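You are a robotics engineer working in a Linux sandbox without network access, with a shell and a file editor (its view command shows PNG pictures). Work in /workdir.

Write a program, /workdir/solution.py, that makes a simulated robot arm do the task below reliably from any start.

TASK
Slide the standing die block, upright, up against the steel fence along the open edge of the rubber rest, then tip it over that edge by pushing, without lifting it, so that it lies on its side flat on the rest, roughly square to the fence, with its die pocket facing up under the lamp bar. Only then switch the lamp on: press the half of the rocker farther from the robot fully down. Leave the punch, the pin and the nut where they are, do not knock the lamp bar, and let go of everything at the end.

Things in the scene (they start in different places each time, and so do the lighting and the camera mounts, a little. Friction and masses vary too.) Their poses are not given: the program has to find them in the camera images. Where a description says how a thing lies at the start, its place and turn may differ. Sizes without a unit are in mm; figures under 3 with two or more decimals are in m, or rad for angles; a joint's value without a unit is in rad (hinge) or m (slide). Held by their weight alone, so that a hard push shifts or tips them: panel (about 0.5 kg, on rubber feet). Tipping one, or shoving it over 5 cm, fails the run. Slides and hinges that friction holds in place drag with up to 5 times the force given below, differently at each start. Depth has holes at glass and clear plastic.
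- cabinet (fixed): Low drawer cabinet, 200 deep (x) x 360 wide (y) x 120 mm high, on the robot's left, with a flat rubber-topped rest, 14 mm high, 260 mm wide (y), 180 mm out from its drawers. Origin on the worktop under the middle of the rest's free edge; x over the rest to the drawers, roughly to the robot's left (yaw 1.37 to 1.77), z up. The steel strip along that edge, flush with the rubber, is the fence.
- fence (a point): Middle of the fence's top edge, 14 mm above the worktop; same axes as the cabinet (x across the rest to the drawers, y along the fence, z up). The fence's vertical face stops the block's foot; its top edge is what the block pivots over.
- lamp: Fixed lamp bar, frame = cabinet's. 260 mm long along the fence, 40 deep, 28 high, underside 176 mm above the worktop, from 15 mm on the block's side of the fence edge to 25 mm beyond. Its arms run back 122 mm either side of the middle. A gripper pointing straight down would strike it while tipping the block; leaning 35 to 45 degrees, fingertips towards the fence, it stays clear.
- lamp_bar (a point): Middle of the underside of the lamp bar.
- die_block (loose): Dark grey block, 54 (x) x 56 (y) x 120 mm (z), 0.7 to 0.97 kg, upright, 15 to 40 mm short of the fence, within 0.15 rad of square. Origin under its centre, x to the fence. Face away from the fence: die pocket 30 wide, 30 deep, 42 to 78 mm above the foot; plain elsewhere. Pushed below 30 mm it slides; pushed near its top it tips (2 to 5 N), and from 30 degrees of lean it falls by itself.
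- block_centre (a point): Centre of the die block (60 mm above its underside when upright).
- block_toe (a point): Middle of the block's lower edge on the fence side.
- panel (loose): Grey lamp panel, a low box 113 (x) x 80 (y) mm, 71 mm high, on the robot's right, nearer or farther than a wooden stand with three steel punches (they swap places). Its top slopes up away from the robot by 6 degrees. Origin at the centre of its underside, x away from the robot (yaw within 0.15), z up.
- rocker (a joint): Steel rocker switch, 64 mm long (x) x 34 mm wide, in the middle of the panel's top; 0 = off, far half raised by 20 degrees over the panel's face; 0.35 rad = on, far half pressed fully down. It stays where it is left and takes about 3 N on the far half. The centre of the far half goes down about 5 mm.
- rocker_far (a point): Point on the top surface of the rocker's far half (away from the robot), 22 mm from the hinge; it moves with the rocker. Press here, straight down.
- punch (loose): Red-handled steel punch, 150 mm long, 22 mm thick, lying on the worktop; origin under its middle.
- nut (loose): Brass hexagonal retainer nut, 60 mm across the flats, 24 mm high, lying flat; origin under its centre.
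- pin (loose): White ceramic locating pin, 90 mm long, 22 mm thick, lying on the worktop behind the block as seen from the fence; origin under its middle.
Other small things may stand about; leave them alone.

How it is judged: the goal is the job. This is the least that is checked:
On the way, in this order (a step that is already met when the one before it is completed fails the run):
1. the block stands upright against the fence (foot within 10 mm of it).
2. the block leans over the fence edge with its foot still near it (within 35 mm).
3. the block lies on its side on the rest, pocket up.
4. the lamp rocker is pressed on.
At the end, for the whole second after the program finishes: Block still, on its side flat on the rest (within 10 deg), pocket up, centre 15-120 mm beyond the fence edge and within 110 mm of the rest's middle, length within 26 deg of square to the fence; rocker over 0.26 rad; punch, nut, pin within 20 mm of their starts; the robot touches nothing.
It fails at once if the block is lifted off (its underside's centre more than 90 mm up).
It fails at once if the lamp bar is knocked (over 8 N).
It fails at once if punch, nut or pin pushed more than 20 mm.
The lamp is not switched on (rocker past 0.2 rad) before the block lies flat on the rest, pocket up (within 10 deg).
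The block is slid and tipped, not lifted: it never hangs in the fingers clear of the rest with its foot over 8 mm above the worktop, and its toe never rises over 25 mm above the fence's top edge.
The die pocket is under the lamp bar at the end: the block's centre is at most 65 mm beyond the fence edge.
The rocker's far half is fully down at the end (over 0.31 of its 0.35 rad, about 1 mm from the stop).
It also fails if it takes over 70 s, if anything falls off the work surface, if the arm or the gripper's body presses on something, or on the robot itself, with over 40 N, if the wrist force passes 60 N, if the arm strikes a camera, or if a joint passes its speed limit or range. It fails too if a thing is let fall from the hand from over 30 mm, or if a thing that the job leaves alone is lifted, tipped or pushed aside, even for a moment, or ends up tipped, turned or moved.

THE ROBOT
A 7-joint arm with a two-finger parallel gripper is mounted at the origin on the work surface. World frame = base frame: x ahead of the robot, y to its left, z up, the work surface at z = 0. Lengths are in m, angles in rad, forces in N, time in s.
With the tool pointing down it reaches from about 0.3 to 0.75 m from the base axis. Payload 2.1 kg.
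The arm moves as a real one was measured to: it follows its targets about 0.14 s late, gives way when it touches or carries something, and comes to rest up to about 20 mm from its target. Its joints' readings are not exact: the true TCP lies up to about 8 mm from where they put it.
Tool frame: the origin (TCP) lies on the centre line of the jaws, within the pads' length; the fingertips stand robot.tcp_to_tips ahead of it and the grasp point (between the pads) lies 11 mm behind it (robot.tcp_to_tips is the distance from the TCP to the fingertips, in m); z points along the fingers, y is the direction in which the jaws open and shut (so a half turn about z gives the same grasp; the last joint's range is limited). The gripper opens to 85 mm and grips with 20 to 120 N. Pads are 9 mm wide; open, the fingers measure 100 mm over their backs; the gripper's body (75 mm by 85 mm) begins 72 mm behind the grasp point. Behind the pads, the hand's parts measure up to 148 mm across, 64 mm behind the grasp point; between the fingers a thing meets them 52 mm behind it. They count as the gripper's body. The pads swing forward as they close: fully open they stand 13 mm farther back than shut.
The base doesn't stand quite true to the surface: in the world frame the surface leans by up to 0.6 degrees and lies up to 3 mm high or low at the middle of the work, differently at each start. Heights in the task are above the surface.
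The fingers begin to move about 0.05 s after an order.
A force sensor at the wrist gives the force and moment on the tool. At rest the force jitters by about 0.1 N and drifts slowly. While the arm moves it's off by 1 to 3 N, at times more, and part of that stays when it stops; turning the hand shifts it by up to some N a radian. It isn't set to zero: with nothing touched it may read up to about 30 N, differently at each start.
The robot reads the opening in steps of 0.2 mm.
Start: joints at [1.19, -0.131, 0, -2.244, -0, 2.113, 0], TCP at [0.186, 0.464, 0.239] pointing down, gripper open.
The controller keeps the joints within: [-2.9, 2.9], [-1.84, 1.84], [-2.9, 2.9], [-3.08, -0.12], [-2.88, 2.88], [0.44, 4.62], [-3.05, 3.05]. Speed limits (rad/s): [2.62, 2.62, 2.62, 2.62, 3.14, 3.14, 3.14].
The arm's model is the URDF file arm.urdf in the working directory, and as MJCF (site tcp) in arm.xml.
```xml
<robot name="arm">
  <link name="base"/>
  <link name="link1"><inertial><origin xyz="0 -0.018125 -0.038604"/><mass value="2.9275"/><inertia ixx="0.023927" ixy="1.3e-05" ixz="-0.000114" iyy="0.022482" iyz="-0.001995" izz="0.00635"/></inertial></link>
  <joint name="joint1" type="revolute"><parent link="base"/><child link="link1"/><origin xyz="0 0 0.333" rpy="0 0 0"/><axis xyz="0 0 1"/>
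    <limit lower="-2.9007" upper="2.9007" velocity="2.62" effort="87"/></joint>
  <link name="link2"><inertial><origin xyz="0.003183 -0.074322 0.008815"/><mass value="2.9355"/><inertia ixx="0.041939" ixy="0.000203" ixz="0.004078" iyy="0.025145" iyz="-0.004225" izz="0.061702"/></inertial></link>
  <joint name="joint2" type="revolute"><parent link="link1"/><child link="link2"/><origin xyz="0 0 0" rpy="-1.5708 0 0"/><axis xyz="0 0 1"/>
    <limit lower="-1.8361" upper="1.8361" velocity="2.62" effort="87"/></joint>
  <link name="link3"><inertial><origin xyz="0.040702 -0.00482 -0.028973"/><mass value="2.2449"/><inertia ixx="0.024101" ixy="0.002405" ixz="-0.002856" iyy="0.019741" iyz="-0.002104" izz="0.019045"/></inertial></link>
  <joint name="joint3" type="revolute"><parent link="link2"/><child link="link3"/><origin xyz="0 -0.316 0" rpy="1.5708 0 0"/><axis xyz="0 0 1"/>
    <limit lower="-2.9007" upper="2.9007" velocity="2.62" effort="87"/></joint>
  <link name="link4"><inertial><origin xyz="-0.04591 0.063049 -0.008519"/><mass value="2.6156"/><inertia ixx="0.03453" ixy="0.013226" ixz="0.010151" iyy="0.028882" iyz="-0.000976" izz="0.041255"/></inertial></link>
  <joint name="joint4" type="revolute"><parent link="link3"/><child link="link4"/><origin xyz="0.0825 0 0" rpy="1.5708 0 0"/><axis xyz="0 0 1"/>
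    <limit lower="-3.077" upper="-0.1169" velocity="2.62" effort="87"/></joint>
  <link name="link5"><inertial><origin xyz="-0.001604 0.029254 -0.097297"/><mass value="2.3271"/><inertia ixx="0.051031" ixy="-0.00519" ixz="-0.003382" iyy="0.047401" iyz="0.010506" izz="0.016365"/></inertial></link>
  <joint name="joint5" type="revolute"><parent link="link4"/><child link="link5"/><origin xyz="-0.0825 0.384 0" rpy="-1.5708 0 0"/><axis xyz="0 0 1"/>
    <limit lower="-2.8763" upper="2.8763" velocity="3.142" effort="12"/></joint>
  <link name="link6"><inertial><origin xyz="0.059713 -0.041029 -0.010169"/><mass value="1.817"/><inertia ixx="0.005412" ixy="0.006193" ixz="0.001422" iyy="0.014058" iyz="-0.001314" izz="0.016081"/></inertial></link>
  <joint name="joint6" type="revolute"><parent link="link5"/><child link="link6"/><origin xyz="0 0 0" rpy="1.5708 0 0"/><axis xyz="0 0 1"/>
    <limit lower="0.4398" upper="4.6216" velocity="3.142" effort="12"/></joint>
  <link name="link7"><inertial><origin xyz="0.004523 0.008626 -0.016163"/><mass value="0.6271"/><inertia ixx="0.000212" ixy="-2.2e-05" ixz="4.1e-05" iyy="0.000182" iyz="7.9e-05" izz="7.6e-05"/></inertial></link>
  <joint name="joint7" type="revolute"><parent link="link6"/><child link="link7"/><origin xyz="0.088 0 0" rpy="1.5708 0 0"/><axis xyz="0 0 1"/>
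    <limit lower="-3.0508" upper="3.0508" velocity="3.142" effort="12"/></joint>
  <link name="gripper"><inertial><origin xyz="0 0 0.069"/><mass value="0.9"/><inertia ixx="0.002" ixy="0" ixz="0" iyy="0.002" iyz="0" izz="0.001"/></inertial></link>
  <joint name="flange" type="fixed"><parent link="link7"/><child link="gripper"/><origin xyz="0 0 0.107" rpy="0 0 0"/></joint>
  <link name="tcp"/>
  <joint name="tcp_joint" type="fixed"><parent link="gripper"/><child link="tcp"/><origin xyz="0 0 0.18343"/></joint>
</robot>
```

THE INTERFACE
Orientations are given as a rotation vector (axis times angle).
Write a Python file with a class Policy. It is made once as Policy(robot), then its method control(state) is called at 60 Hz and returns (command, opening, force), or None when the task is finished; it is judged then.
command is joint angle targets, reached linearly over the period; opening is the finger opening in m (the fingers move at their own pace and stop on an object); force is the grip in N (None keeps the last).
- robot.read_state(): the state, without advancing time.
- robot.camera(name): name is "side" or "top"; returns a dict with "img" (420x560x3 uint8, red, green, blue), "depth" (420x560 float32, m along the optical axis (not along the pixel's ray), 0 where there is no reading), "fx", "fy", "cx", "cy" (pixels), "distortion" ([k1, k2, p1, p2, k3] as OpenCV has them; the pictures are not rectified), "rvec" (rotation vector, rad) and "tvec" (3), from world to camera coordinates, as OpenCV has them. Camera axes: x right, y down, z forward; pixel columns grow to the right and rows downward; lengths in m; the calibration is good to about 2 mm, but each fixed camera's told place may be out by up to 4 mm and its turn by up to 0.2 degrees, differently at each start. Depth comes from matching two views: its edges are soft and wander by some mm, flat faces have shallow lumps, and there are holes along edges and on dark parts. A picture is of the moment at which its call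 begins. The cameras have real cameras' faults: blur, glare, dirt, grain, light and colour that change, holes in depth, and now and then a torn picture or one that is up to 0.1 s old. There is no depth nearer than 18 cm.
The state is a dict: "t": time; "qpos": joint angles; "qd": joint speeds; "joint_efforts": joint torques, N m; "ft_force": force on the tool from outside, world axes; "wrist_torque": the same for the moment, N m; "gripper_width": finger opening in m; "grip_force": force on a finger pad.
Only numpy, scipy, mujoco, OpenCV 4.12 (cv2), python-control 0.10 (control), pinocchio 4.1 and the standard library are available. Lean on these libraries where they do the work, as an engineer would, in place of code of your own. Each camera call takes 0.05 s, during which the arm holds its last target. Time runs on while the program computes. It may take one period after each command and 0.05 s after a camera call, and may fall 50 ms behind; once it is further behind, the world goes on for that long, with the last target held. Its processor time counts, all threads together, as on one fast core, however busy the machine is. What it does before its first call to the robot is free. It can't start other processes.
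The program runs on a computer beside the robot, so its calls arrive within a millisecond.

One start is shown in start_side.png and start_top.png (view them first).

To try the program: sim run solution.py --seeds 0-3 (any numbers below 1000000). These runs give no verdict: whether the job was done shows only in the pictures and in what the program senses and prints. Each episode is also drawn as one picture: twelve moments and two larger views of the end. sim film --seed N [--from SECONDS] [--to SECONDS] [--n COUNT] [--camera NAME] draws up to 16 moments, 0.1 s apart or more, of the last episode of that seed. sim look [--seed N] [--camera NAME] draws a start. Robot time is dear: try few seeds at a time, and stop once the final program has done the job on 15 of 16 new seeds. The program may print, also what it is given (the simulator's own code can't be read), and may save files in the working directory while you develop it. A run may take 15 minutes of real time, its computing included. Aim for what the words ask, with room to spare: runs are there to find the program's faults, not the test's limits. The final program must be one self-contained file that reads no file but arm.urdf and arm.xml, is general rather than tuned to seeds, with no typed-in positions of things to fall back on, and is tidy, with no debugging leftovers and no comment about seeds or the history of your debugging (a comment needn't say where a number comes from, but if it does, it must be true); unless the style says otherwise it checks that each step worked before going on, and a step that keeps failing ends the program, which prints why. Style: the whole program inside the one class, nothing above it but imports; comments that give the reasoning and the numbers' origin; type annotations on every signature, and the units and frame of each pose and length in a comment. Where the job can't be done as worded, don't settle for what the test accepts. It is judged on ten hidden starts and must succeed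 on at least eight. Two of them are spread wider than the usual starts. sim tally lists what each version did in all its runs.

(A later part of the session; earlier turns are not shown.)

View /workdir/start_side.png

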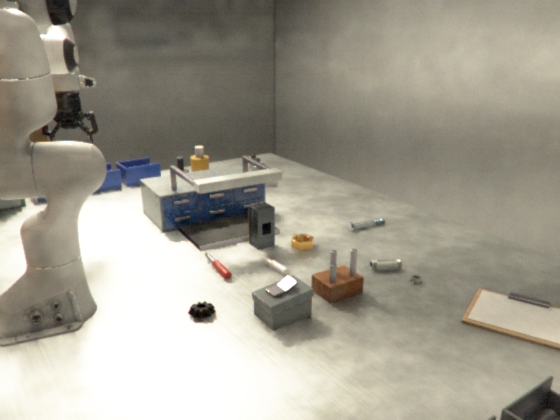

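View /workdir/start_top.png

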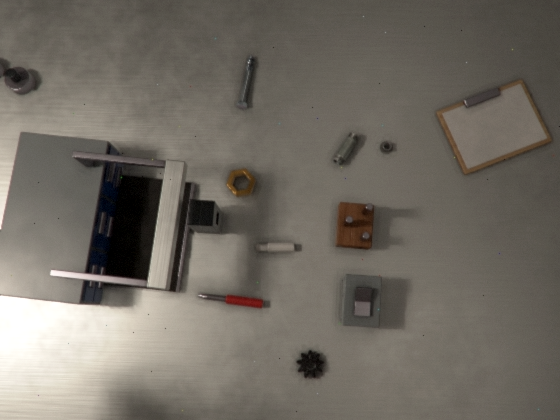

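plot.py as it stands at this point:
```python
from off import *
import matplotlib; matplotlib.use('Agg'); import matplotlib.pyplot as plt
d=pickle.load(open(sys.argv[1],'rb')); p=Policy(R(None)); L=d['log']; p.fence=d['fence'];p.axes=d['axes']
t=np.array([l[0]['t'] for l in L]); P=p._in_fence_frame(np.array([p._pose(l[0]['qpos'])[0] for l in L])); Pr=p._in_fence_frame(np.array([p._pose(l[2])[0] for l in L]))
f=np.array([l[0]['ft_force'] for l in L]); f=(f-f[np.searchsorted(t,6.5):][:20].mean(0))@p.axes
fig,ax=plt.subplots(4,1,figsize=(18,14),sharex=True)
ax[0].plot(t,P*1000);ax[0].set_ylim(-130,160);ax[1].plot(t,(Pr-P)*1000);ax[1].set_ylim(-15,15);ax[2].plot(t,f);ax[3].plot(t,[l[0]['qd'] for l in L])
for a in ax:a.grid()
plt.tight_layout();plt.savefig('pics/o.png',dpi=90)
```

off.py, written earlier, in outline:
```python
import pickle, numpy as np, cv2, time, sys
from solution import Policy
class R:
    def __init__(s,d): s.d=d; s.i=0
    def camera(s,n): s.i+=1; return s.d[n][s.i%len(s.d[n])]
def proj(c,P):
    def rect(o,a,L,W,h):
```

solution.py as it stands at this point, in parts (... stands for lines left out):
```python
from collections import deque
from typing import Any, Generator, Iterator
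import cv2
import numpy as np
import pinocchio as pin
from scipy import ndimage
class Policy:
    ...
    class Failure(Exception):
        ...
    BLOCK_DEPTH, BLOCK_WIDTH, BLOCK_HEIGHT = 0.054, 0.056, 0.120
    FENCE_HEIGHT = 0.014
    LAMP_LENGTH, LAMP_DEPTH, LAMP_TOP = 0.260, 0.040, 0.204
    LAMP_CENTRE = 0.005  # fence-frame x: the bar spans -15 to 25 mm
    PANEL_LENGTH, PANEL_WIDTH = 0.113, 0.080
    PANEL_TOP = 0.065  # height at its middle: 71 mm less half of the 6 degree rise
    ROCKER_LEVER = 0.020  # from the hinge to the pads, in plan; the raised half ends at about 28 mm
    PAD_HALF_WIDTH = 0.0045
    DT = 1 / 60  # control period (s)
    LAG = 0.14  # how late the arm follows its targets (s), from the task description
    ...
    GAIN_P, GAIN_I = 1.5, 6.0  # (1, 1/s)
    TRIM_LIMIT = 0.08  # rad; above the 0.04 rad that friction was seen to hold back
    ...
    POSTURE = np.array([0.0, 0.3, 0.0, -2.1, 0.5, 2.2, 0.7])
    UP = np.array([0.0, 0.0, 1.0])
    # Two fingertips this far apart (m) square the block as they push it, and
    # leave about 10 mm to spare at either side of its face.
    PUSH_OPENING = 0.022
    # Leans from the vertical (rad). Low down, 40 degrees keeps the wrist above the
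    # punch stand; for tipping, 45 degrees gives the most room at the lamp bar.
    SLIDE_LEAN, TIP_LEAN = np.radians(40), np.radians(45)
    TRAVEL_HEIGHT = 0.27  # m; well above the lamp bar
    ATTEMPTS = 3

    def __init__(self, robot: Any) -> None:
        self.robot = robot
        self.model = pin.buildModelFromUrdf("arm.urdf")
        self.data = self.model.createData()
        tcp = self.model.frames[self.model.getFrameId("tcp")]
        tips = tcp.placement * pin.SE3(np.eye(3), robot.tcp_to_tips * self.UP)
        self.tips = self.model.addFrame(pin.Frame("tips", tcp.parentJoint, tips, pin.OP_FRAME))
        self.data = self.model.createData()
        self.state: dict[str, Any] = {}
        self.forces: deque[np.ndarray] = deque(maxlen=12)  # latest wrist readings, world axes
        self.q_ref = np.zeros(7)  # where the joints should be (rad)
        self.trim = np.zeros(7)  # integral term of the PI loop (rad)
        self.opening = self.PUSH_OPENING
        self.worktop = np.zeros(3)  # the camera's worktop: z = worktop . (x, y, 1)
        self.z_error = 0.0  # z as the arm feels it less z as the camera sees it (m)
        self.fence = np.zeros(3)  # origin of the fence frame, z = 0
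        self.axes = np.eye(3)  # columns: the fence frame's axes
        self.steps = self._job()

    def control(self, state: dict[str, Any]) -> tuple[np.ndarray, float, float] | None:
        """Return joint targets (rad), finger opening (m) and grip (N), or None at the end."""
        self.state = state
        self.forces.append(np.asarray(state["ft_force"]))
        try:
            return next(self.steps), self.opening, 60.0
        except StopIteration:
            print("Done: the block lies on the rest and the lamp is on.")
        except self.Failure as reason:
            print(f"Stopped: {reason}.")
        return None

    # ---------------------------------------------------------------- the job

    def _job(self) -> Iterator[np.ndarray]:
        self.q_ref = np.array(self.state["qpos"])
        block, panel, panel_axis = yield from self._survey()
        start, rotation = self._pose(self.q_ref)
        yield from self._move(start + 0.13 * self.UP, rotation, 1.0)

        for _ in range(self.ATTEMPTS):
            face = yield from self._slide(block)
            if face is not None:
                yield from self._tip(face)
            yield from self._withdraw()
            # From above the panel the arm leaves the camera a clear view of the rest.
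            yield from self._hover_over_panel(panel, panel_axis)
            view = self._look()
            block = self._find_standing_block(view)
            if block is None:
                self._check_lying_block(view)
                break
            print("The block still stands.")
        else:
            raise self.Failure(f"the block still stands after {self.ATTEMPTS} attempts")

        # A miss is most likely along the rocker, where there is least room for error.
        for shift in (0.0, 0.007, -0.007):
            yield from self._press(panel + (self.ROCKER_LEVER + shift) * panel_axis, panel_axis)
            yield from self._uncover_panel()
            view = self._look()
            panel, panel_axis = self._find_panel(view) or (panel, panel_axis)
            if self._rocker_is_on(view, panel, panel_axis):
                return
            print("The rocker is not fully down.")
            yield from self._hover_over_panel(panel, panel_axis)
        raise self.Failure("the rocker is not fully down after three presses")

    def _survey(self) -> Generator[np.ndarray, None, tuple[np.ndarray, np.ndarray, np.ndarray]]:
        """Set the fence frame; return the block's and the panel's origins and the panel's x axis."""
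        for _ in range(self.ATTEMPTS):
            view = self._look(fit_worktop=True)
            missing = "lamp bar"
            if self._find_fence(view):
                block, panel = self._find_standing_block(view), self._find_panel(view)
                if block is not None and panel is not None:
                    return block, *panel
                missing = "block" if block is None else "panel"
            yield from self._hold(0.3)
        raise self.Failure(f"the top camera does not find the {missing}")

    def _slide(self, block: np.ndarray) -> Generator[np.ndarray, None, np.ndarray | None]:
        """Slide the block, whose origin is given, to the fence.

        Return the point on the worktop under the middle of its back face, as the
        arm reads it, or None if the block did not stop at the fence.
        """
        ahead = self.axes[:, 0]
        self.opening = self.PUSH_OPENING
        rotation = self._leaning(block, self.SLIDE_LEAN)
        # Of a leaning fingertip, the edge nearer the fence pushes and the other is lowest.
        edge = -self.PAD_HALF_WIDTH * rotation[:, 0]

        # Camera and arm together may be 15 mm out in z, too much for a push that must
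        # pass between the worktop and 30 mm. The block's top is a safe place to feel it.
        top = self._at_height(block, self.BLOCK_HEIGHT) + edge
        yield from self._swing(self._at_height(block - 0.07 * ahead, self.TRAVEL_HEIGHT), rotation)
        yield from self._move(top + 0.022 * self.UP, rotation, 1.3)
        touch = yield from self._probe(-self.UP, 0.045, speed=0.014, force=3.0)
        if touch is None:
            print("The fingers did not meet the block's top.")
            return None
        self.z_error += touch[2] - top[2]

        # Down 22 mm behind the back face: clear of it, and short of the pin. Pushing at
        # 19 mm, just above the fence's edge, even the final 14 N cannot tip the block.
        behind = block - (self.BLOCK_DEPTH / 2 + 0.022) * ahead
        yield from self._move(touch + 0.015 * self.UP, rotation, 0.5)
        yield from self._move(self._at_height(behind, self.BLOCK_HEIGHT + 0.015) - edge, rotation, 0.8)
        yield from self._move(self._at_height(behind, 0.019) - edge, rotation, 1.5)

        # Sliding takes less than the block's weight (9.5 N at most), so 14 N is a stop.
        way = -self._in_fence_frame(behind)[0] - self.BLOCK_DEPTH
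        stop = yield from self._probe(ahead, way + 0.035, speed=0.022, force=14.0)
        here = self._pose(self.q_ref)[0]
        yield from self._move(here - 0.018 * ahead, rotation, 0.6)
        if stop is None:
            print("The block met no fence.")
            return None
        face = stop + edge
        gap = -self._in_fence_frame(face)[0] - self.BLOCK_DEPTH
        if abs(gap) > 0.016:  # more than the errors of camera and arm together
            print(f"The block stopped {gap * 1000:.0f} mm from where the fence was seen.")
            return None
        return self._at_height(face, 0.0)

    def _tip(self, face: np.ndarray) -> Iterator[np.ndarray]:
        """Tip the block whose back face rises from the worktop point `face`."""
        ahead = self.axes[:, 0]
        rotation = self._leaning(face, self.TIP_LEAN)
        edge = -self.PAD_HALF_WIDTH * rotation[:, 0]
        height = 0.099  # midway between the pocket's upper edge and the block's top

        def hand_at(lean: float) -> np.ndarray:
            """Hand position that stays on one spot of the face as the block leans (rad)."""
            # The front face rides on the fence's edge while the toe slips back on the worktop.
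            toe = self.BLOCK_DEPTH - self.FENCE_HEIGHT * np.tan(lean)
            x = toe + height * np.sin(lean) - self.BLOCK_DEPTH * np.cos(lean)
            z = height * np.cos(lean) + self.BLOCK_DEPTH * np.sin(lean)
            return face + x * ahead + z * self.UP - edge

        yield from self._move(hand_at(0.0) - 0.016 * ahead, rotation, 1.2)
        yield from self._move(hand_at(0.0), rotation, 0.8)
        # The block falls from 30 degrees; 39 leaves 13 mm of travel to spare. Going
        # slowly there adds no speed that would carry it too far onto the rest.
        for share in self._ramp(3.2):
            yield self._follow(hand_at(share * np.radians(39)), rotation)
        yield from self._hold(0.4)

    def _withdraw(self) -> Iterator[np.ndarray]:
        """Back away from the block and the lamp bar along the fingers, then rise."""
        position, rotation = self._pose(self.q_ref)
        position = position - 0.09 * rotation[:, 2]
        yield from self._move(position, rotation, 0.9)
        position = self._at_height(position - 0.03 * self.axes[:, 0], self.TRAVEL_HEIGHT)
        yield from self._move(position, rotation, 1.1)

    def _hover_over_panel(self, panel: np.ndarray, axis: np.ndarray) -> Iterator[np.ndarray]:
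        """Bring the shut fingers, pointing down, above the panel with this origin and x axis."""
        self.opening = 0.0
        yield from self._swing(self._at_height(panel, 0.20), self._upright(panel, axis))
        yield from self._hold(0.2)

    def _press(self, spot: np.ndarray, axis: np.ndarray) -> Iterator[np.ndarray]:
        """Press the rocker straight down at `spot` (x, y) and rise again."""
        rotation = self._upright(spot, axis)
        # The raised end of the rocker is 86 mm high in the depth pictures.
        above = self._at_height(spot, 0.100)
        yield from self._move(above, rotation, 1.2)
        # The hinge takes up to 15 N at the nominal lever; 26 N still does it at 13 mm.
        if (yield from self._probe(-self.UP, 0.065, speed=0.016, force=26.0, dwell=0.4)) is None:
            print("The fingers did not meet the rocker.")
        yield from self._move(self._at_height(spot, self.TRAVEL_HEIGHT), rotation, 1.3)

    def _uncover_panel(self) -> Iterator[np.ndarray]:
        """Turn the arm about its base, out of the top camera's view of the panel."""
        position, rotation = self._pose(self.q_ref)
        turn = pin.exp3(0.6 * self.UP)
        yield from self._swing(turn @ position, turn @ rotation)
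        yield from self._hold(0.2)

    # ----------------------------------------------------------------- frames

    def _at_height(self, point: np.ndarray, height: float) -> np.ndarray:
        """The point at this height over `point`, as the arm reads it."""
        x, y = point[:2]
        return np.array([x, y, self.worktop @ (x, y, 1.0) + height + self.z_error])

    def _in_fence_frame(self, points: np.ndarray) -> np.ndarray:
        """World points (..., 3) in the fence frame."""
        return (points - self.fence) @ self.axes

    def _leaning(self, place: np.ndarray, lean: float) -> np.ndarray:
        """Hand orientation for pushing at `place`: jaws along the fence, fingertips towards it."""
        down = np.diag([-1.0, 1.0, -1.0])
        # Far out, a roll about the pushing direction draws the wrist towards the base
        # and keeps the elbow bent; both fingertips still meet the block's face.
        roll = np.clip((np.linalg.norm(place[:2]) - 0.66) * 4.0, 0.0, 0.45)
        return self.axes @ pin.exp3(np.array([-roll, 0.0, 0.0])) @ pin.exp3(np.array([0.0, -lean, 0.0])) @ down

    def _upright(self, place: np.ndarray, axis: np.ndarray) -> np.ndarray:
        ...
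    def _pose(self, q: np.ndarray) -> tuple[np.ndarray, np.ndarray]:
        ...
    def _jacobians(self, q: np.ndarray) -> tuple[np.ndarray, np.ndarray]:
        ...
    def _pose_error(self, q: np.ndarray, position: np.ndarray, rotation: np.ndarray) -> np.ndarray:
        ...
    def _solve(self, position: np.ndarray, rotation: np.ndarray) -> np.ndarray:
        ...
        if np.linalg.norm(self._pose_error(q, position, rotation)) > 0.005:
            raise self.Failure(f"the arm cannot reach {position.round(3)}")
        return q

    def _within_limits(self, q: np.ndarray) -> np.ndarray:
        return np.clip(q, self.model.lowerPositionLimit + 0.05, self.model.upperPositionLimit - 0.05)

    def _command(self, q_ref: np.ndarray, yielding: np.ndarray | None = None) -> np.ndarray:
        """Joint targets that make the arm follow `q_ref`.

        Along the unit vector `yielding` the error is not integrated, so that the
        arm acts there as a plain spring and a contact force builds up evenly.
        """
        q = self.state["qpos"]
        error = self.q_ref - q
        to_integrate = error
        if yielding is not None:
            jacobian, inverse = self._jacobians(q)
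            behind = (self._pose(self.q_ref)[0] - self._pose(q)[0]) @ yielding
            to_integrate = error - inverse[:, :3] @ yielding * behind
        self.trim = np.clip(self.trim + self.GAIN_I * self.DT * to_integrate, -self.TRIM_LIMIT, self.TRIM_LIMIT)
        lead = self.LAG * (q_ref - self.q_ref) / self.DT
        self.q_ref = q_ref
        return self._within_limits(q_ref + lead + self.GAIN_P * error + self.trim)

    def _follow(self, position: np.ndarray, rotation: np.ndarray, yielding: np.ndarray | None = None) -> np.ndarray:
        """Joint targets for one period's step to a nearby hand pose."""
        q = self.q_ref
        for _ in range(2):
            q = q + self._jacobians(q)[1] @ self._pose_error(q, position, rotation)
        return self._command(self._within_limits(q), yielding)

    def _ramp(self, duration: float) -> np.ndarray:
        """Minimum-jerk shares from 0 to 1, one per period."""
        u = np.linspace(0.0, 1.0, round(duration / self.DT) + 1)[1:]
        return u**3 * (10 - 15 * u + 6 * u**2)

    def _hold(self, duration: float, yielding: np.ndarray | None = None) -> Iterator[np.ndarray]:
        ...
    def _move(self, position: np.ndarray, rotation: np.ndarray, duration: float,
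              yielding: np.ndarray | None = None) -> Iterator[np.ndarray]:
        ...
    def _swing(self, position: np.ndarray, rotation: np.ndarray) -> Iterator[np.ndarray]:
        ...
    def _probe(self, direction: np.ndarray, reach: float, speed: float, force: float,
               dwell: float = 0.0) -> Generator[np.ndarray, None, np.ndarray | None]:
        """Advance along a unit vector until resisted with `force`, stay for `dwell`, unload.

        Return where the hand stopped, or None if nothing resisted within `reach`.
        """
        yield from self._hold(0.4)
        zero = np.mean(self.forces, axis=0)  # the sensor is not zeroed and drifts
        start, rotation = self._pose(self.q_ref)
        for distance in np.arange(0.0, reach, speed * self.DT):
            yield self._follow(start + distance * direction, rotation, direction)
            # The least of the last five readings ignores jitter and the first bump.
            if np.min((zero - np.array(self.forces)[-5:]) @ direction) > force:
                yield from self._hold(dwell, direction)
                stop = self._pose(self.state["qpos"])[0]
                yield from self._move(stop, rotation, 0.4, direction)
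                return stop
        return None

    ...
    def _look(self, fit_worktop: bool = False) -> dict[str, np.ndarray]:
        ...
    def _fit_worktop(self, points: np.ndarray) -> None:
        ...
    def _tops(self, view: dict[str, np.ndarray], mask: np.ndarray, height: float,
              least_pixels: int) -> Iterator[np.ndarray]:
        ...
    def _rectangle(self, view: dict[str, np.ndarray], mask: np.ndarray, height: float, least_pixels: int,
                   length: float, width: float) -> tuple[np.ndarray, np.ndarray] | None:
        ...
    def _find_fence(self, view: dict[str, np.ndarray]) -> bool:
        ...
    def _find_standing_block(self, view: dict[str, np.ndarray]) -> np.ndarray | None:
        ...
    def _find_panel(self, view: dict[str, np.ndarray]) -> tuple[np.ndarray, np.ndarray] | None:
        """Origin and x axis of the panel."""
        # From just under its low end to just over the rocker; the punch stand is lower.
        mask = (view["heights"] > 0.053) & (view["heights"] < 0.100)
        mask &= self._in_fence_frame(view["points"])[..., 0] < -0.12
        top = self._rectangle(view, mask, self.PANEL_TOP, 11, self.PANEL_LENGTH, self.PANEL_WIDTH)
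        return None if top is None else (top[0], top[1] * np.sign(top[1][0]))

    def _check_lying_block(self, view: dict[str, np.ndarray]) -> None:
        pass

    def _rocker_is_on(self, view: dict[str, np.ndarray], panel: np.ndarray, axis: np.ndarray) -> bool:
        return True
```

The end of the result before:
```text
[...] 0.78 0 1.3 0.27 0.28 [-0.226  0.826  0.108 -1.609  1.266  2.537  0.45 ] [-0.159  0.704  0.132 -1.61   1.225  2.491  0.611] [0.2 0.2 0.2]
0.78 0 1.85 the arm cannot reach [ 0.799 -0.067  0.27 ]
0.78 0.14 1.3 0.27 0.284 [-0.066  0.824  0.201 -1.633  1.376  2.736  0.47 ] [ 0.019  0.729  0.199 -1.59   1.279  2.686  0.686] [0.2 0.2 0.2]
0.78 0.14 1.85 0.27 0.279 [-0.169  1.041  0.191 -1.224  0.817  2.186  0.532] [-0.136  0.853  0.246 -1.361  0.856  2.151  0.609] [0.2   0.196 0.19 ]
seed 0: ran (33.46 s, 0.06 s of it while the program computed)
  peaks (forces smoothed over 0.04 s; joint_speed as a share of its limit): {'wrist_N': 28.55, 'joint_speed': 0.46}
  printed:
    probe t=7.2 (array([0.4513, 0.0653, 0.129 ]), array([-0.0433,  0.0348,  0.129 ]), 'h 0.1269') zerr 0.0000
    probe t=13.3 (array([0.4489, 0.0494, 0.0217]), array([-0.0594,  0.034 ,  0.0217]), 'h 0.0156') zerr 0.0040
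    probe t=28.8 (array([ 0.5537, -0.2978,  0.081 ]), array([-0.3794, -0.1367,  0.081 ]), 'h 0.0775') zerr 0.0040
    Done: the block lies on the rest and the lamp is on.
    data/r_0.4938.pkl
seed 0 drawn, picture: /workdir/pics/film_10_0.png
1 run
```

```bash
cd /workdir; python plot.py data/r_0.4938.pkl; sim film --seed 0 --from 12 --to 21 --n 16 --camera side
```

View /workdir/pics/film_10_0.png

View /workdir/pics/o.png

```text
picture: /workdir/pics/part_0_0.png
```

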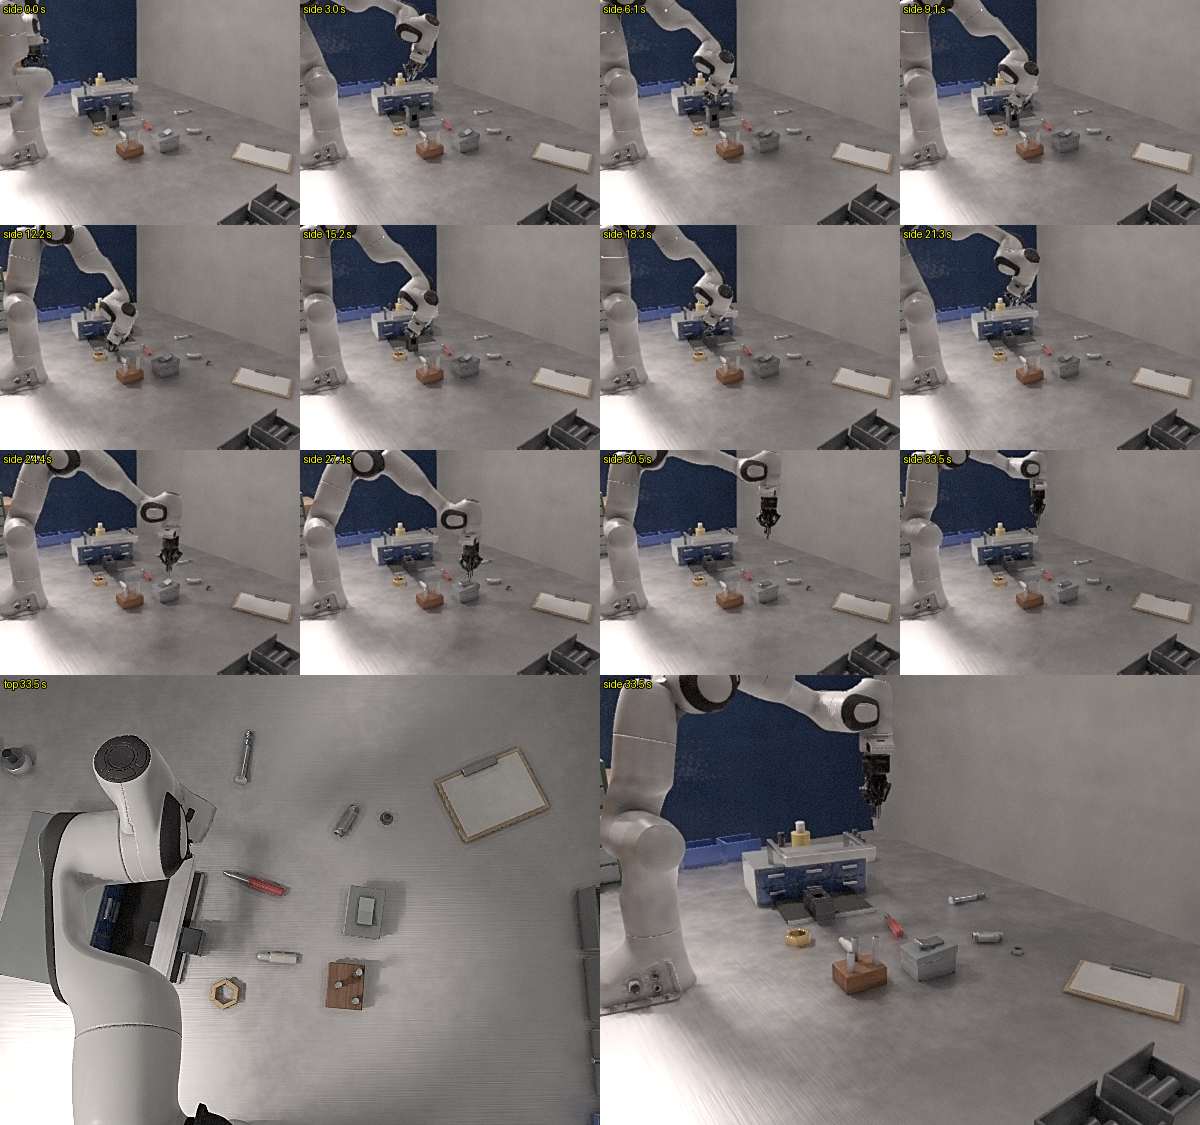

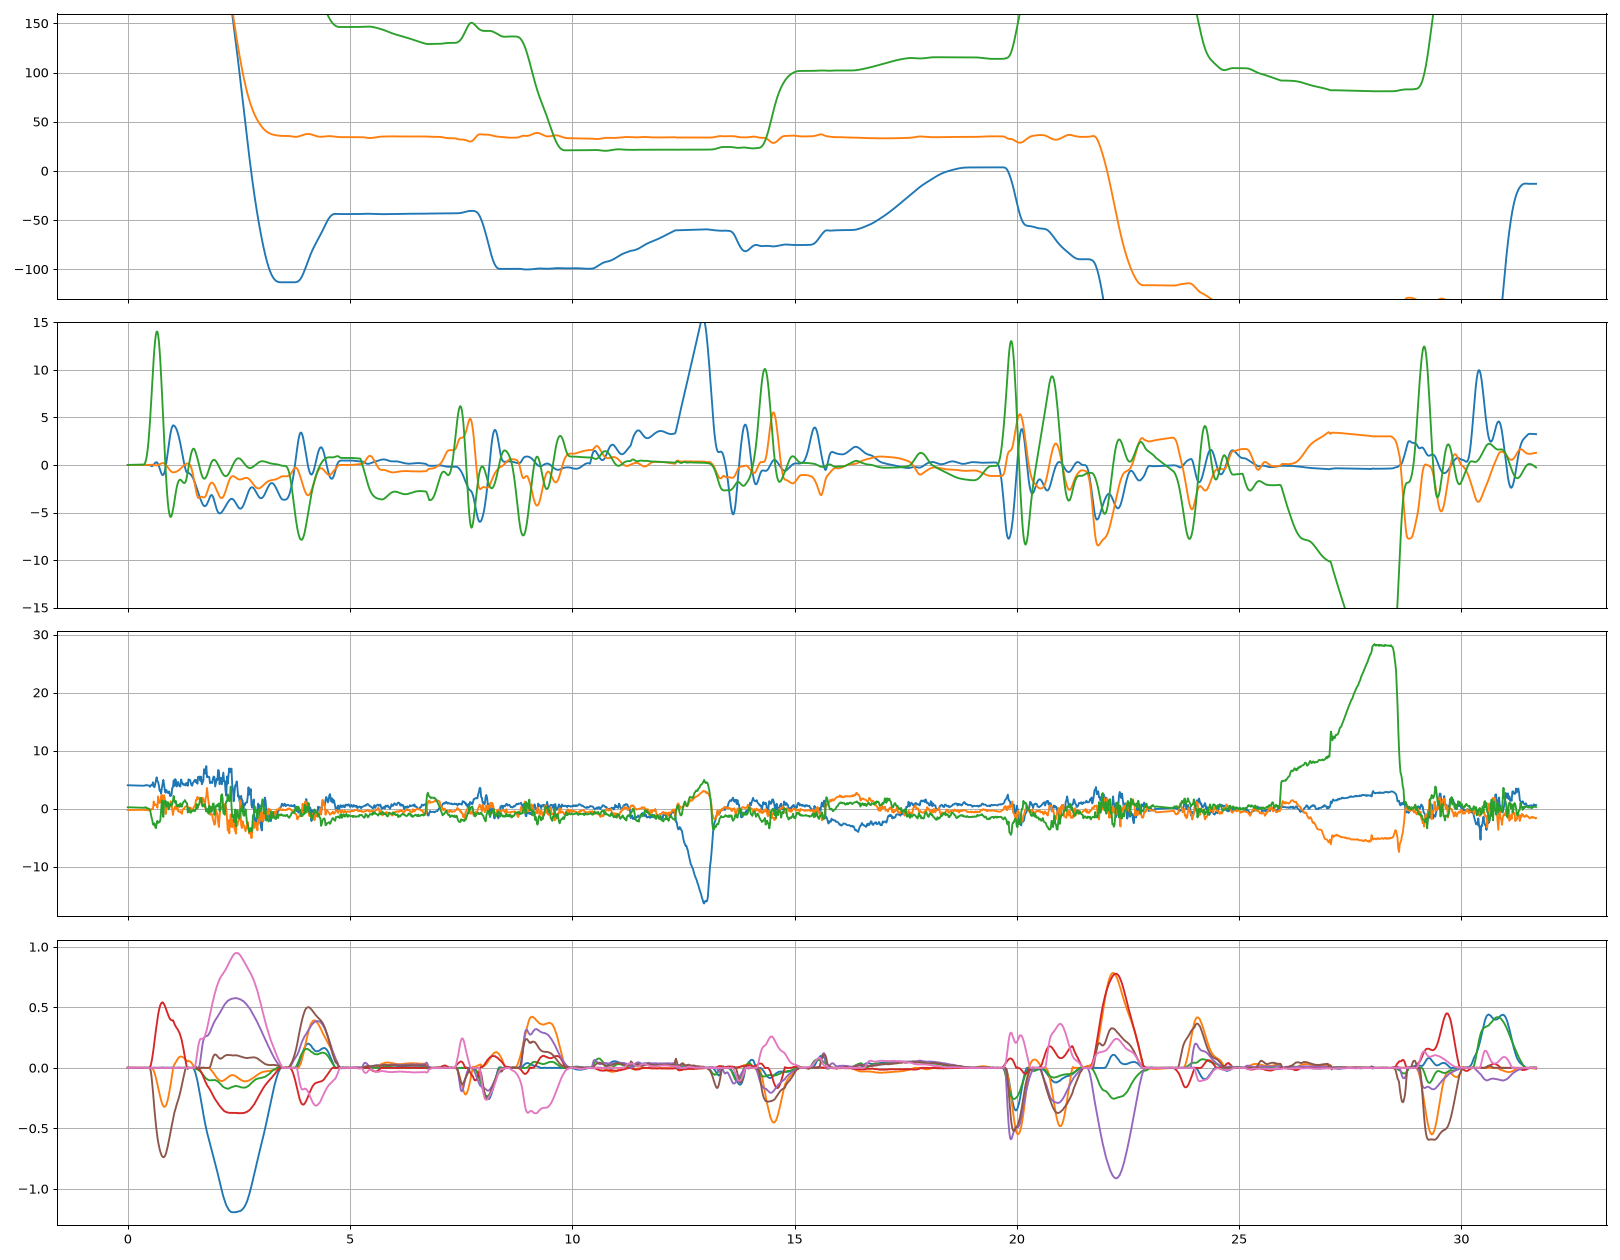

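```bash
cd /workdir; cat > chk.py <<'E'
from off import *
import matplotlib; matplotlib.use('Agg'); import matplotlib.pyplot as plt
d=pickle.load(open(sys.argv[1],'rb')); sh=[c for t,n,c in d['shots'] if n=='top']
V=[]
p=Policy(R(None))
for i in range(0,len(sh),7):
    p.robot=R({'top':sh[i:i+7]}); V.append(p._look(i==0))
p._find_fence(V[0]); pa,ax_=p._find_panel(V[0])
fig,ax=plt.subplots(2,3,figsize=(18,12))
v=V[1]; L=p._in_fence_frame(v['points']); m=(abs(L[...,0]-.06)<.15)&(abs(L[...,1])<.16)
u,w=proj(sh[0],[p.fence+[0,.04,.06]])[0].astype(int); sl=np.s_[w-70:w+70,u-70:u+70]
ax[0,0].imshow(v['heights'][sl],vmin=0,vmax=.13,cmap='turbo'); ax[0,1].imshow((np.mean([c['img'] for c in sh[7:14]],0)[sl]/255)**.6)
mm=m&(v['heights']<.1);ax[0,2].scatter(L[mm][:,0],L[mm][:,1],c=v['heights'][mm],s=6,cmap='turbo');ax[0,2].grid()
for v,c in((V[0],'b'),(V[-1],'r')):
    X=(v['points']-pa)@np.c_[ax_,np.cross([0,0,1],ax_)]; m=(abs(X[...,0])<.06)&(abs(X[...,1])<.011)&(v['heights']>.05)
    ax[1,0].scatter(X[m][:,0],v['heights'][m],c=c,s=5)
ax[1,0].grid()
c=d['shots'][-1][2]; u,w=proj(c,[p.fence+[0,.04,.06]])[0].astype(int); sl=np.s_[w-40:w+40,u-50:u+50]
ax[1,1].imshow((c['img'][sl]/255)**.6); ax[1,2].imshow(np.where(c['depth'][sl]>0,c['depth'][sl],np.nan),vmin=1.4,vmax=1.7,cmap='turbo')
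plt.tight_layout();plt.savefig('pics/o.png',dpi=90)
E
python chk.py data/r_0.4938.pkl
```

View /workdir/pics/o.png

View /workdir/pics/part_0_0.png

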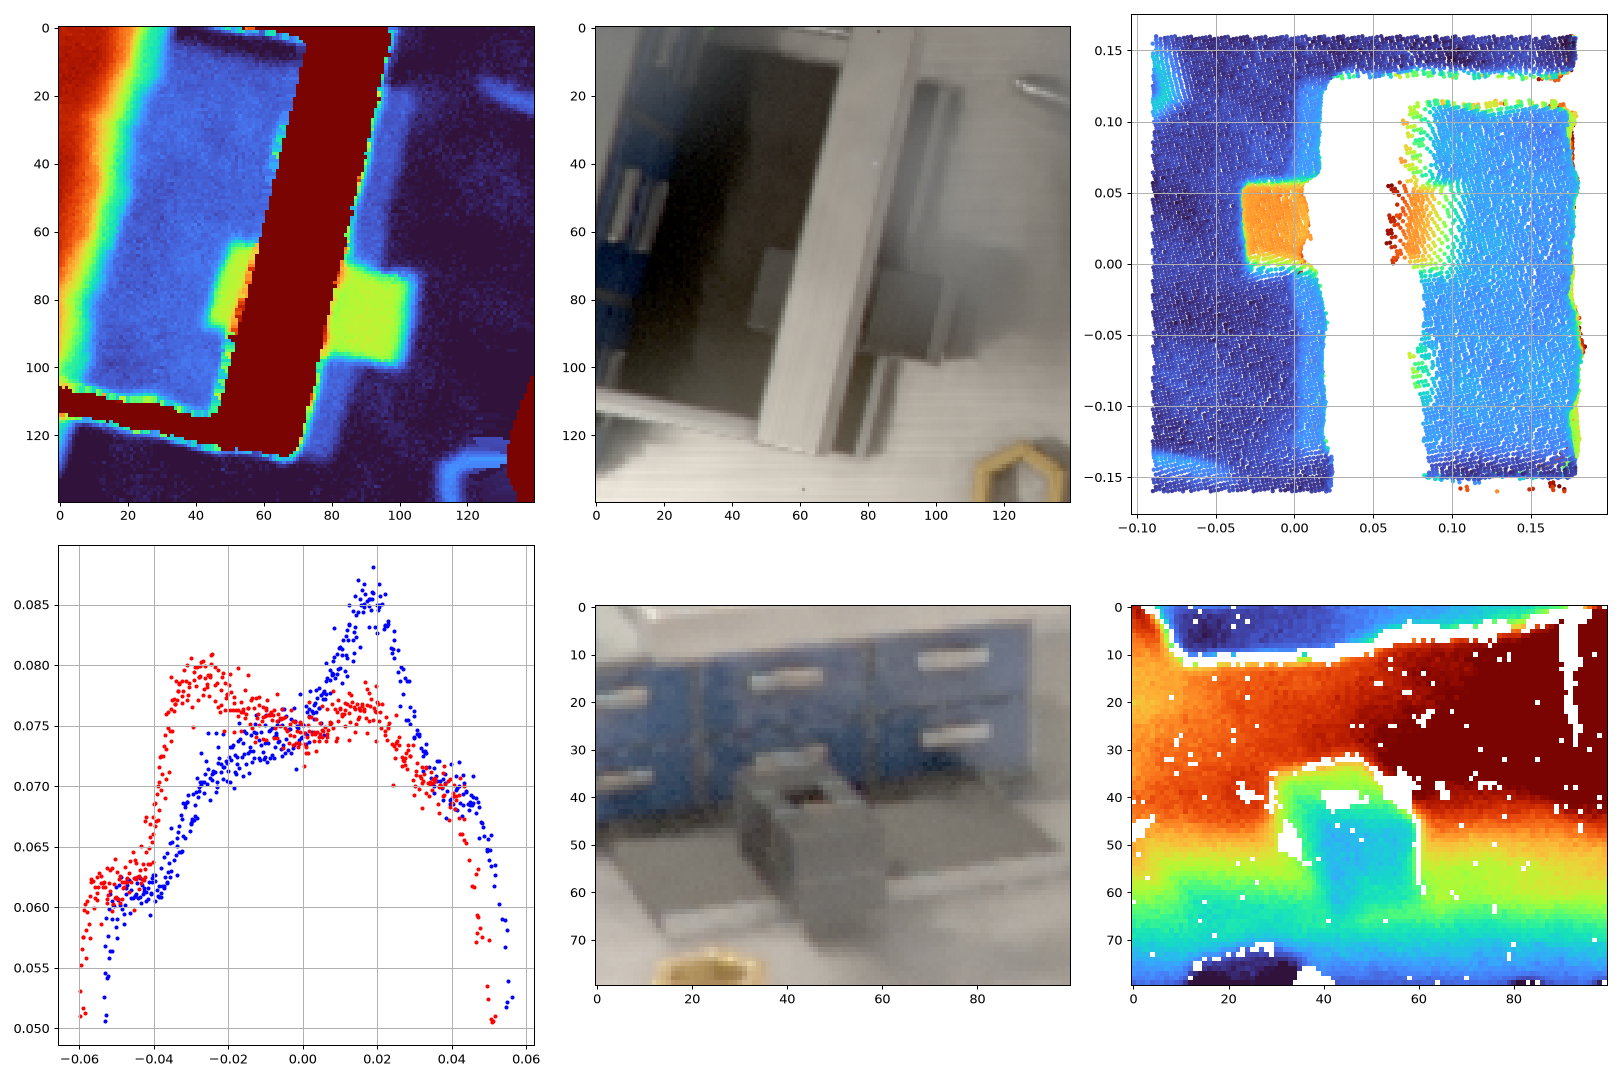

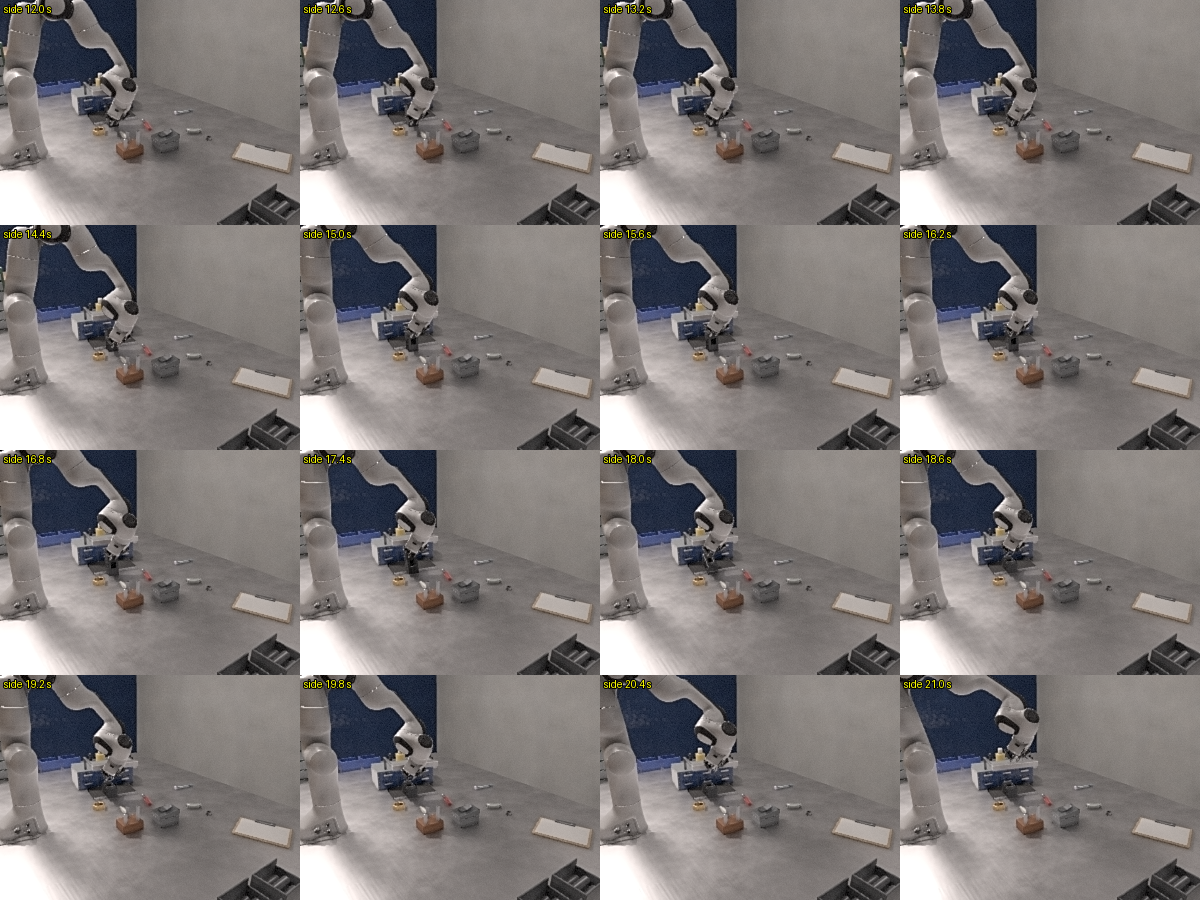

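```bash
cd /workdir; python - <<'E'
s=open('solution.py').read()
def between(a,b,new):
    global s
    i=s.index(a); j=s.index(b,i) if b else len(s); s=s[:i]+new+s[j:]
def rep(a,b):
    global s
    assert s.count(a)==1,a; s=s.replace(a,b)
between("    def _job(","    def _survey(",'''    def _job(self) -> Iterator[np.ndarray]:
        self.q_ref = np.array(self.state["qpos"])
        block, panel, panel_axis = yield from self._survey()
        start, rotation = self._pose(self.q_ref)
        yield from self._move(start + 0.13 * self.UP, rotation, 1.0)  # above all that is on the cabinet
        yield from self._lay_block_down(block)
        yield from self._switch_on(panel, panel_axis)

''')
between("    def _slide(","        # Sliding takes less",'''    def _lay_block_down(self, block: np.ndarray) -> Iterator[np.ndarray]:
        """Slide and tip the block, whose origin is given, until it is seen lying on the rest."""
        for attempt in range(self.ATTEMPTS):
            rotation = self._leaning(block, self.SLIDE_LEAN)
            yield from self._swing(self._at_height(block - 0.07 * self.axes[:, 0], self.TRAVEL_HEIGHT), rotation)
            if attempt == 0:
                yield from self._feel_height(block, rotation)
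            face = yield from self._slide(block, rotation)
            if face is not None:
                yield from self._tip(face)
            yield from self._withdraw()
            block = yield from self._inspect_block()
            if block is None:
                return
            print("The block still stands.")
        raise self.Failure(f"the block still stands after {self.ATTEMPTS} attempts")

    def _feel_height(self, block: np.ndarray, rotation: np.ndarray) -> Iterator[np.ndarray]:
        """Set z_error by touching the middle of the block's top."""
        # Camera and arm together may be 15 mm out in z, too much for a push that must pass
        # between the worktop and 30 mm. Up here the hand is well away from the pin.
        top = self._at_height(block, self.BLOCK_HEIGHT) + self._pad_edge(rotation)
        for _ in range(self.ATTEMPTS):
            yield from self._move(top + 0.024 * self.UP, rotation, 1.4)
            touch = yield from self._probe(-self.UP, 0.048, speed=0.014, force=3.0)
            if touch is not None and abs(touch[2] - top[2]) < 0.019:
                self.z_error = touch[2] - top[2]
                yield from self._move(touch + 0.015 * self.UP, rotation, 0.6)
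                return
        raise self.Failure("the fingers do not meet the block's top where the camera saw it")

    def _slide(self, block: np.ndarray, rotation: np.ndarray) -> Generator[np.ndarray, None, np.ndarray | None]:
        """Slide the block, whose origin is given, to the fence.

        Return the point on the worktop under the middle of its back face, as the
        arm reads it, or None if the block did not stop at the fence.
        """
        ahead, edge = self.axes[:, 0], self._pad_edge(rotation)
        # Down 22 mm behind the back face: clear of it, and short of the pin. Pushing at
        # 19 mm, just above the fence's edge, even the final 14 N cannot tip the block.
        behind = block - (self.BLOCK_DEPTH / 2 + 0.022) * ahead
        yield from self._move(self._at_height(behind, self.BLOCK_HEIGHT + 0.020) - edge, rotation, 1.0)
        yield from self._move(self._at_height(behind, 0.019) - edge, rotation, 1.8)

''')
rep('''        ahead = self.axes[:, 0]
        rotation = self._leaning(face, self.TIP_LEAN)
        edge = -self.PAD_HALF_WIDTH * rotation[:, 0]
''','''        rotation = self._leaning(face, self.TIP_LEAN)
        ahead, edge = self.axes[:, 0], self._pad_edge(rotation)
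''')
rep("hand_at(0.0) - 0.016 * ahead, rotation, 1.2)","hand_at(0.0) - 0.016 * ahead, rotation, 1.4)")
rep("yield from self._move(position, rotation, 0.9)","yield from self._move(position, rotation, 1.1)")
between("    def _hover_over_panel(","    def _press(",'''    def _inspect_block(self) -> Generator[np.ndarray, None, np.ndarray | None]:
        """Return None if the block lies as it should, or its origin if it still stands."""
        # Turned 0.85 rad away from the fence, the arm leaves the top camera a clear view.
        outwards = pin.exp3(-0.85 * self.UP) @ self.fence / np.linalg.norm(self.fence)
        lookout = self._at_height(0.5 * outwards, self.TRAVEL_HEIGHT)
        yield from self._swing(lookout, self._upright(lookout, outwards))
        for _ in range(self.ATTEMPTS):
            yield from self._hold(0.2)
            view = self._look()
            standing = self._find_standing_block(view)
            if standing is not None:
                return standing
            lying = self._find_lying_block(view)
            if lying is None:
                problem = "the block is seen neither standing nor flat on the rest"
                continue
            beyond, aside, turn = lying
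            problem = (f"the block lies {beyond * 1000:.0f} mm beyond the fence, "
                       f"{aside * 1000:.0f} mm from the middle, turned {np.degrees(turn):.0f} degrees")
            # The task's limits for a block that is square and has its pocket under the bar.
            if 0.015 < beyond < 0.065 and abs(aside) < 0.110 and abs(turn) < np.radians(26):
                print(f"In place: {problem}.")
                return None
        raise self.Failure(problem)

    def _switch_on(self, panel: np.ndarray, axis: np.ndarray) -> Iterator[np.ndarray]:
        """Press the rocker of the panel with this origin and x axis until it is seen to be on."""
        self.opening = 0.0
        # A miss is most likely along the rocker, where there is least room for error.
        shifts = (0.0, 0.007, -0.007)
        for shift in shifts:
            pressed = yield from self._press(panel + (self.ROCKER_LEVER + shift) * axis, axis)
            # Turned 0.6 rad about its base, the arm is out of the camera's way.
            position, rotation = self._pose(self.q_ref)
            turn = pin.exp3(0.6 * self.UP)
            yield from self._swing(turn @ position, turn @ rotation)
            yield from self._hold(0.2)
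            view = self._look()
            panel, axis = self._find_panel(view) or (panel, axis)
            if pressed and self._rocker_rise(view, panel, axis) < 0.002:
                return
            print("The rocker is not fully down.")
        raise self.Failure(f"the rocker is not fully down after {len(shifts)} presses")

''')
between("    def _press(","    # ----------------------------------------------------------------- frames",'''    def _press(self, spot: np.ndarray, axis: np.ndarray) -> Generator[np.ndarray, None, bool]:
        """Press straight down over `spot` and rise again; return whether a firm stop was met."""
        rotation = self._upright(spot, axis)
        yield from self._swing(self._at_height(spot, 0.20), rotation)
        # The rocker's raised end is under 90 mm high in the depth pictures.
        yield from self._move(self._at_height(spot, 0.104), rotation, 1.3)
        # The hinge takes up to 15 N at 22 mm; 26 N still turns it at 13 mm.
        stop = yield from self._probe(-self.UP, 0.075, speed=0.016, force=26.0, dwell=0.4)
        yield from self._move(self._at_height(spot, 0.104), rotation, 0.7)
        yield from self._move(self._at_height(spot, self.TRAVEL_HEIGHT), rotation, 1.2)
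        return stop is not None

''')
rep('''    def _leaning(''','''    def _pad_edge(self, rotation: np.ndarray) -> np.ndarray:
        """Offset from the middle of a leaning fingertip to its pushing edge; the lowest edge is opposite."""
        return -self.PAD_HALF_WIDTH * rotation[:, 0]

    def _leaning(''')
between("    def _command(","    def _follow(",'''    def _command(self, q_ref: np.ndarray, yielding: np.ndarray | None = None) -> np.ndarray:
        """Joint targets that make the arm follow `q_ref`.

        Along the unit vector `yielding` the error is not integrated, so that the
        arm acts there as a plain spring and a contact force builds up evenly.
        """
        q = self.state["qpos"]
        error = self.q_ref - q
        if yielding is None:
            to_integrate = error
        elif self._resistance(yielding) > 4.0:
            # Loaded pads stick, and integrating sideways would drag the thing along.
            to_integrate = np.zeros(7)
        else:
            behind = (self._pose(self.q_ref)[0] - self._pose(q)[0]) @ yielding
            to_integrate = error - self._jacobians(q)[1][:, :3] @ yielding * behind
        self.trim = np.clip(self.trim + self.GAIN_I * self.DT * to_integrate, -self.TRIM_LIMIT, self.TRIM_LIMIT)
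        lead = self.LAG * (q_ref - self.q_ref) / self.DT
        self.q_ref = q_ref
        return self._within_limits(q_ref + lead + self.GAIN_P * error + self.trim)

    def _resistance(self, direction: np.ndarray) -> float:
        """Force (N) against a unit vector; the least of five readings ignores jitter and bumps."""
        return float(np.min((self.force_zero - np.array(self.forces)[-5:]) @ direction))

''')
rep("        zero = np.mean(self.forces, axis=0)","        self.force_zero = np.mean(self.forces, axis=0)")
rep('''            # The least of the last five readings ignores jitter and the first bump.
            if np.min((zero - np.array(self.forces)[-5:]) @ direction) > force:''','''            if self._resistance(direction) > force:''')
rep("self._move(stop, rotation, 0.4, direction)","self._move(stop, rotation, 0.6, direction)")
rep("        self.q_ref = np.zeros(7) ","        self.force_zero = np.zeros(3)  # their value with nothing touched (N)\n        self.q_ref = np.zeros(7) ")
rep("        self.data = self.model.createData()\n        tcp","        tcp")
between("    def _check_lying_block(",None,'''    def _find_lying_block(self, view: dict[str, np.ndarray]) -> tuple[float, float, float] | None:
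        """Fence-frame x and y of the centre, and the turn (rad), of a block lying flat on the rest."""
        # The lamp bar hides the block's middle, pocket and all, but one end or both stick
        # out. A block that was tipped forwards and lies square has its pocket up.
        height = self.FENCE_HEIGHT + self.BLOCK_DEPTH
        local = self._in_fence_frame(view["points"])
        mask = np.abs(view["heights"] - height) < 0.010
        mask &= (np.abs(local[..., 0] - 0.04) < 0.11) & (np.abs(local[..., 1]) < 0.15)
        ends = [self._in_fence_frame(top)[:, :2] for top in self._tops(view, mask, height, 5)]
        # The foot comes first: its edge faces the camera and so is the sharper one.
        for end in sorted(ends, key=lambda points: points[:, 0].mean()):
            turn = np.radians((cv2.minAreaRect(end.astype(np.float32))[2] + 45) % 90 - 45)
            along, across = np.array([np.cos(turn), np.sin(turn)]), np.array([-np.sin(turn), np.cos(turn)])
            if abs(np.ptp(end @ across) - self.BLOCK_WIDTH) > 0.016:
                continue
            if end[:, 0].mean() < 0.03:
                middle = np.min(end @ along) + self.BLOCK_HEIGHT / 2
            else:
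                middle = np.max(end @ along) - self.BLOCK_HEIGHT / 2
            x, y = middle * along + np.mean(end @ across) * across
            return x, y, turn
        return None

    def _rocker_rise(self, view: dict[str, np.ndarray], panel: np.ndarray, axis: np.ndarray) -> float:
        """How far the rocker's far half stands above its near half (m), 20 mm either side of the hinge."""
        offsets = view["points"] - panel
        along, across = offsets @ axis, offsets @ np.cross(self.UP, axis)
        strip = (np.abs(across) < 0.011) & (view["heights"] > 0.05)
        far, near = (view["heights"][strip & (np.abs(along - x) < 0.006)] for x in (0.019, -0.021))
        return float(np.median(far) - np.median(near)) if far.size and near.size else np.inf
''')
rep('''        try:
            return next''','''        try:
            if state["t"] > self.TIME_LIMIT:
                raise self.Failure("the time is up")
            return next''')
rep("    ATTEMPTS = 3\n","    ATTEMPTS = 3\n    TIME_LIMIT = 68.0  # s; just inside the task's 70\n")
open('solution.py','w').write(s)
t=open('dbg_tail.py').read()
t=t.replace("    def control(",'''    def _rocker_rise(s, v, p, a):
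        r = super()._rocker_rise(v, p, a); print('rise %.4f' % r, 'panel moved', ((p - s.p0) * 1000).round(1)); return r
    def _switch_on(s, p, a):
        s.p0 = p
        yield from super()._switch_on(p, a)
    def control(''')
open('dbg_tail.py','w').write(t)
E
cat solution.py dbg_tail.py > dbg.py; sim run dbg.py --seeds 1-4
```

```text
seed 1: ran (38.19 s, 0.14 s of it while the program computed)
  peaks (forces smoothed over 0.04 s; joint_speed as a share of its limit): {'wrist_N': 29.23, 'joint_speed': 0.46}
  printed:
    probe t=7.8 (array([0.6096, 0.1292, 0.1246]), array([-0.0576, -0.0079,  0.1246]), 'h 0.1253') zerr 0.0000
    probe t=15.2 (array([0.6109, 0.1224, 0.0175]), array([-0.0645, -0.0079,  0.0175]), 'h 0.0159') zerr 0.0024
    In place: the block lies 27 mm beyond the fence, -14 mm from the middle, turned -9 degrees.
    probe t=32.9 (array([ 0.4971, -0.2754,  0.0786]), array([-0.435 ,  0.1764,  0.0786]), 'h 0.0767') zerr 0.0024
    rise -0.0009 panel moved [-0.1 -0.4  0. ]
    Done: the block lies on the rest and the lamp is on.
    data/r_0.5914.pkl
seed 2: ran (38.05 s)
  peaks (forces smoothed over 0.04 s; joint_speed as a share of its limit): {'wrist_N': 28.4, 'joint_speed': 0.47}
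  printed:
    probe t=7.8 (array([0.5669, 0.0876, 0.1267]), array([-0.0482,  0.0161,  0.1267]), 'h 0.1222') zerr 0.0000
    probe t=15.1 (array([0.566 , 0.0786, 0.019 ]), array([-0.0572,  0.0155,  0.019 ]), 'h 0.0152') zerr -0.0007
    In place: the block lies 22 mm beyond the fence, 19 mm from the middle, turned 5 degrees.
    probe t=32.9 (array([ 0.6736, -0.2362,  0.0789]), array([-0.3488, -0.1446,  0.0789]), 'h 0.0769') zerr -0.0007
    rise -0.0039 panel moved [0.7 0.3 0. ]
    Done: the block lies on the rest and the lamp is on.
    data/r_0.5910.pkl
seed 3: ran (39.12 s, 0.05 s of it while the program computed)
  peaks (forces smoothed over 0.04 s; joint_speed as a share of its limit): {'wrist_N': 28.68, 'joint_speed': 0.46}
  printed:
    probe t=8.1 (array([0.5802, 0.0795, 0.1242]), array([-0.0641, -0.0081,  0.1242]), 'h 0.1214') zerr 0.0000
    probe t=16.2 (array([0.5799, 0.0877, 0.0172]), array([-0.0558, -0.0081,  0.0172]), 'h 0.0160') zerr -0.0015
    In place: the block lies 21 mm beyond the fence, -5 mm from the middle, turned 1 degrees.
    probe t=33.9 (array([ 0.6641, -0.2182,  0.0784]), array([-0.3644, -0.0822,  0.0784]), 'h 0.0766') zerr -0.0015
    rise -0.0023 panel moved [-4.9  1.3  0. ]
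    Done: the block lies on the rest and the lamp is on.
    data/r_0.5700.pkl
seed 4: ran (37.43 s)
  peaks (forces smoothed over 0.04 s; joint_speed as a share of its limit): {'wrist_N': 29.33, 'joint_speed': 0.45}
  printed:
    probe t=7.0 (array([0.707 , 0.0206, 0.1306]), array([-0.0508, -0.0069,  0.1306]), 'h 0.1369') zerr 0.0000
    probe t=14.3 (array([0.7072, 0.0095, 0.0236]), array([-0.0617, -0.0089,  0.0236]), 'h 0.0158') zerr 0.0140
    In place: the block lies 18 mm beyond the fence, -6 mm from the middle, turned 1 degrees.
    probe t=32.2 (array([ 0.5843, -0.322 ,  0.0826]), array([-0.409 ,  0.0575,  0.0826]), 'h 0.0740') zerr 0.0140
    rise -0.0031 panel moved [0.3 0.  0. ]
    Done: the block lies on the rest and the lamp is on.
    data/r_0.7086.pkl
seed 1 drawn, picture: /workdir/pics/film_14_1.png
seed 2 drawn, picture: /workdir/pics/film_14_2.png
seed 3 drawn, picture: /workdir/pics/film_14_3.png
seed 4 drawn, picture: /workdir/pics/film_14_4.png
4 run
```

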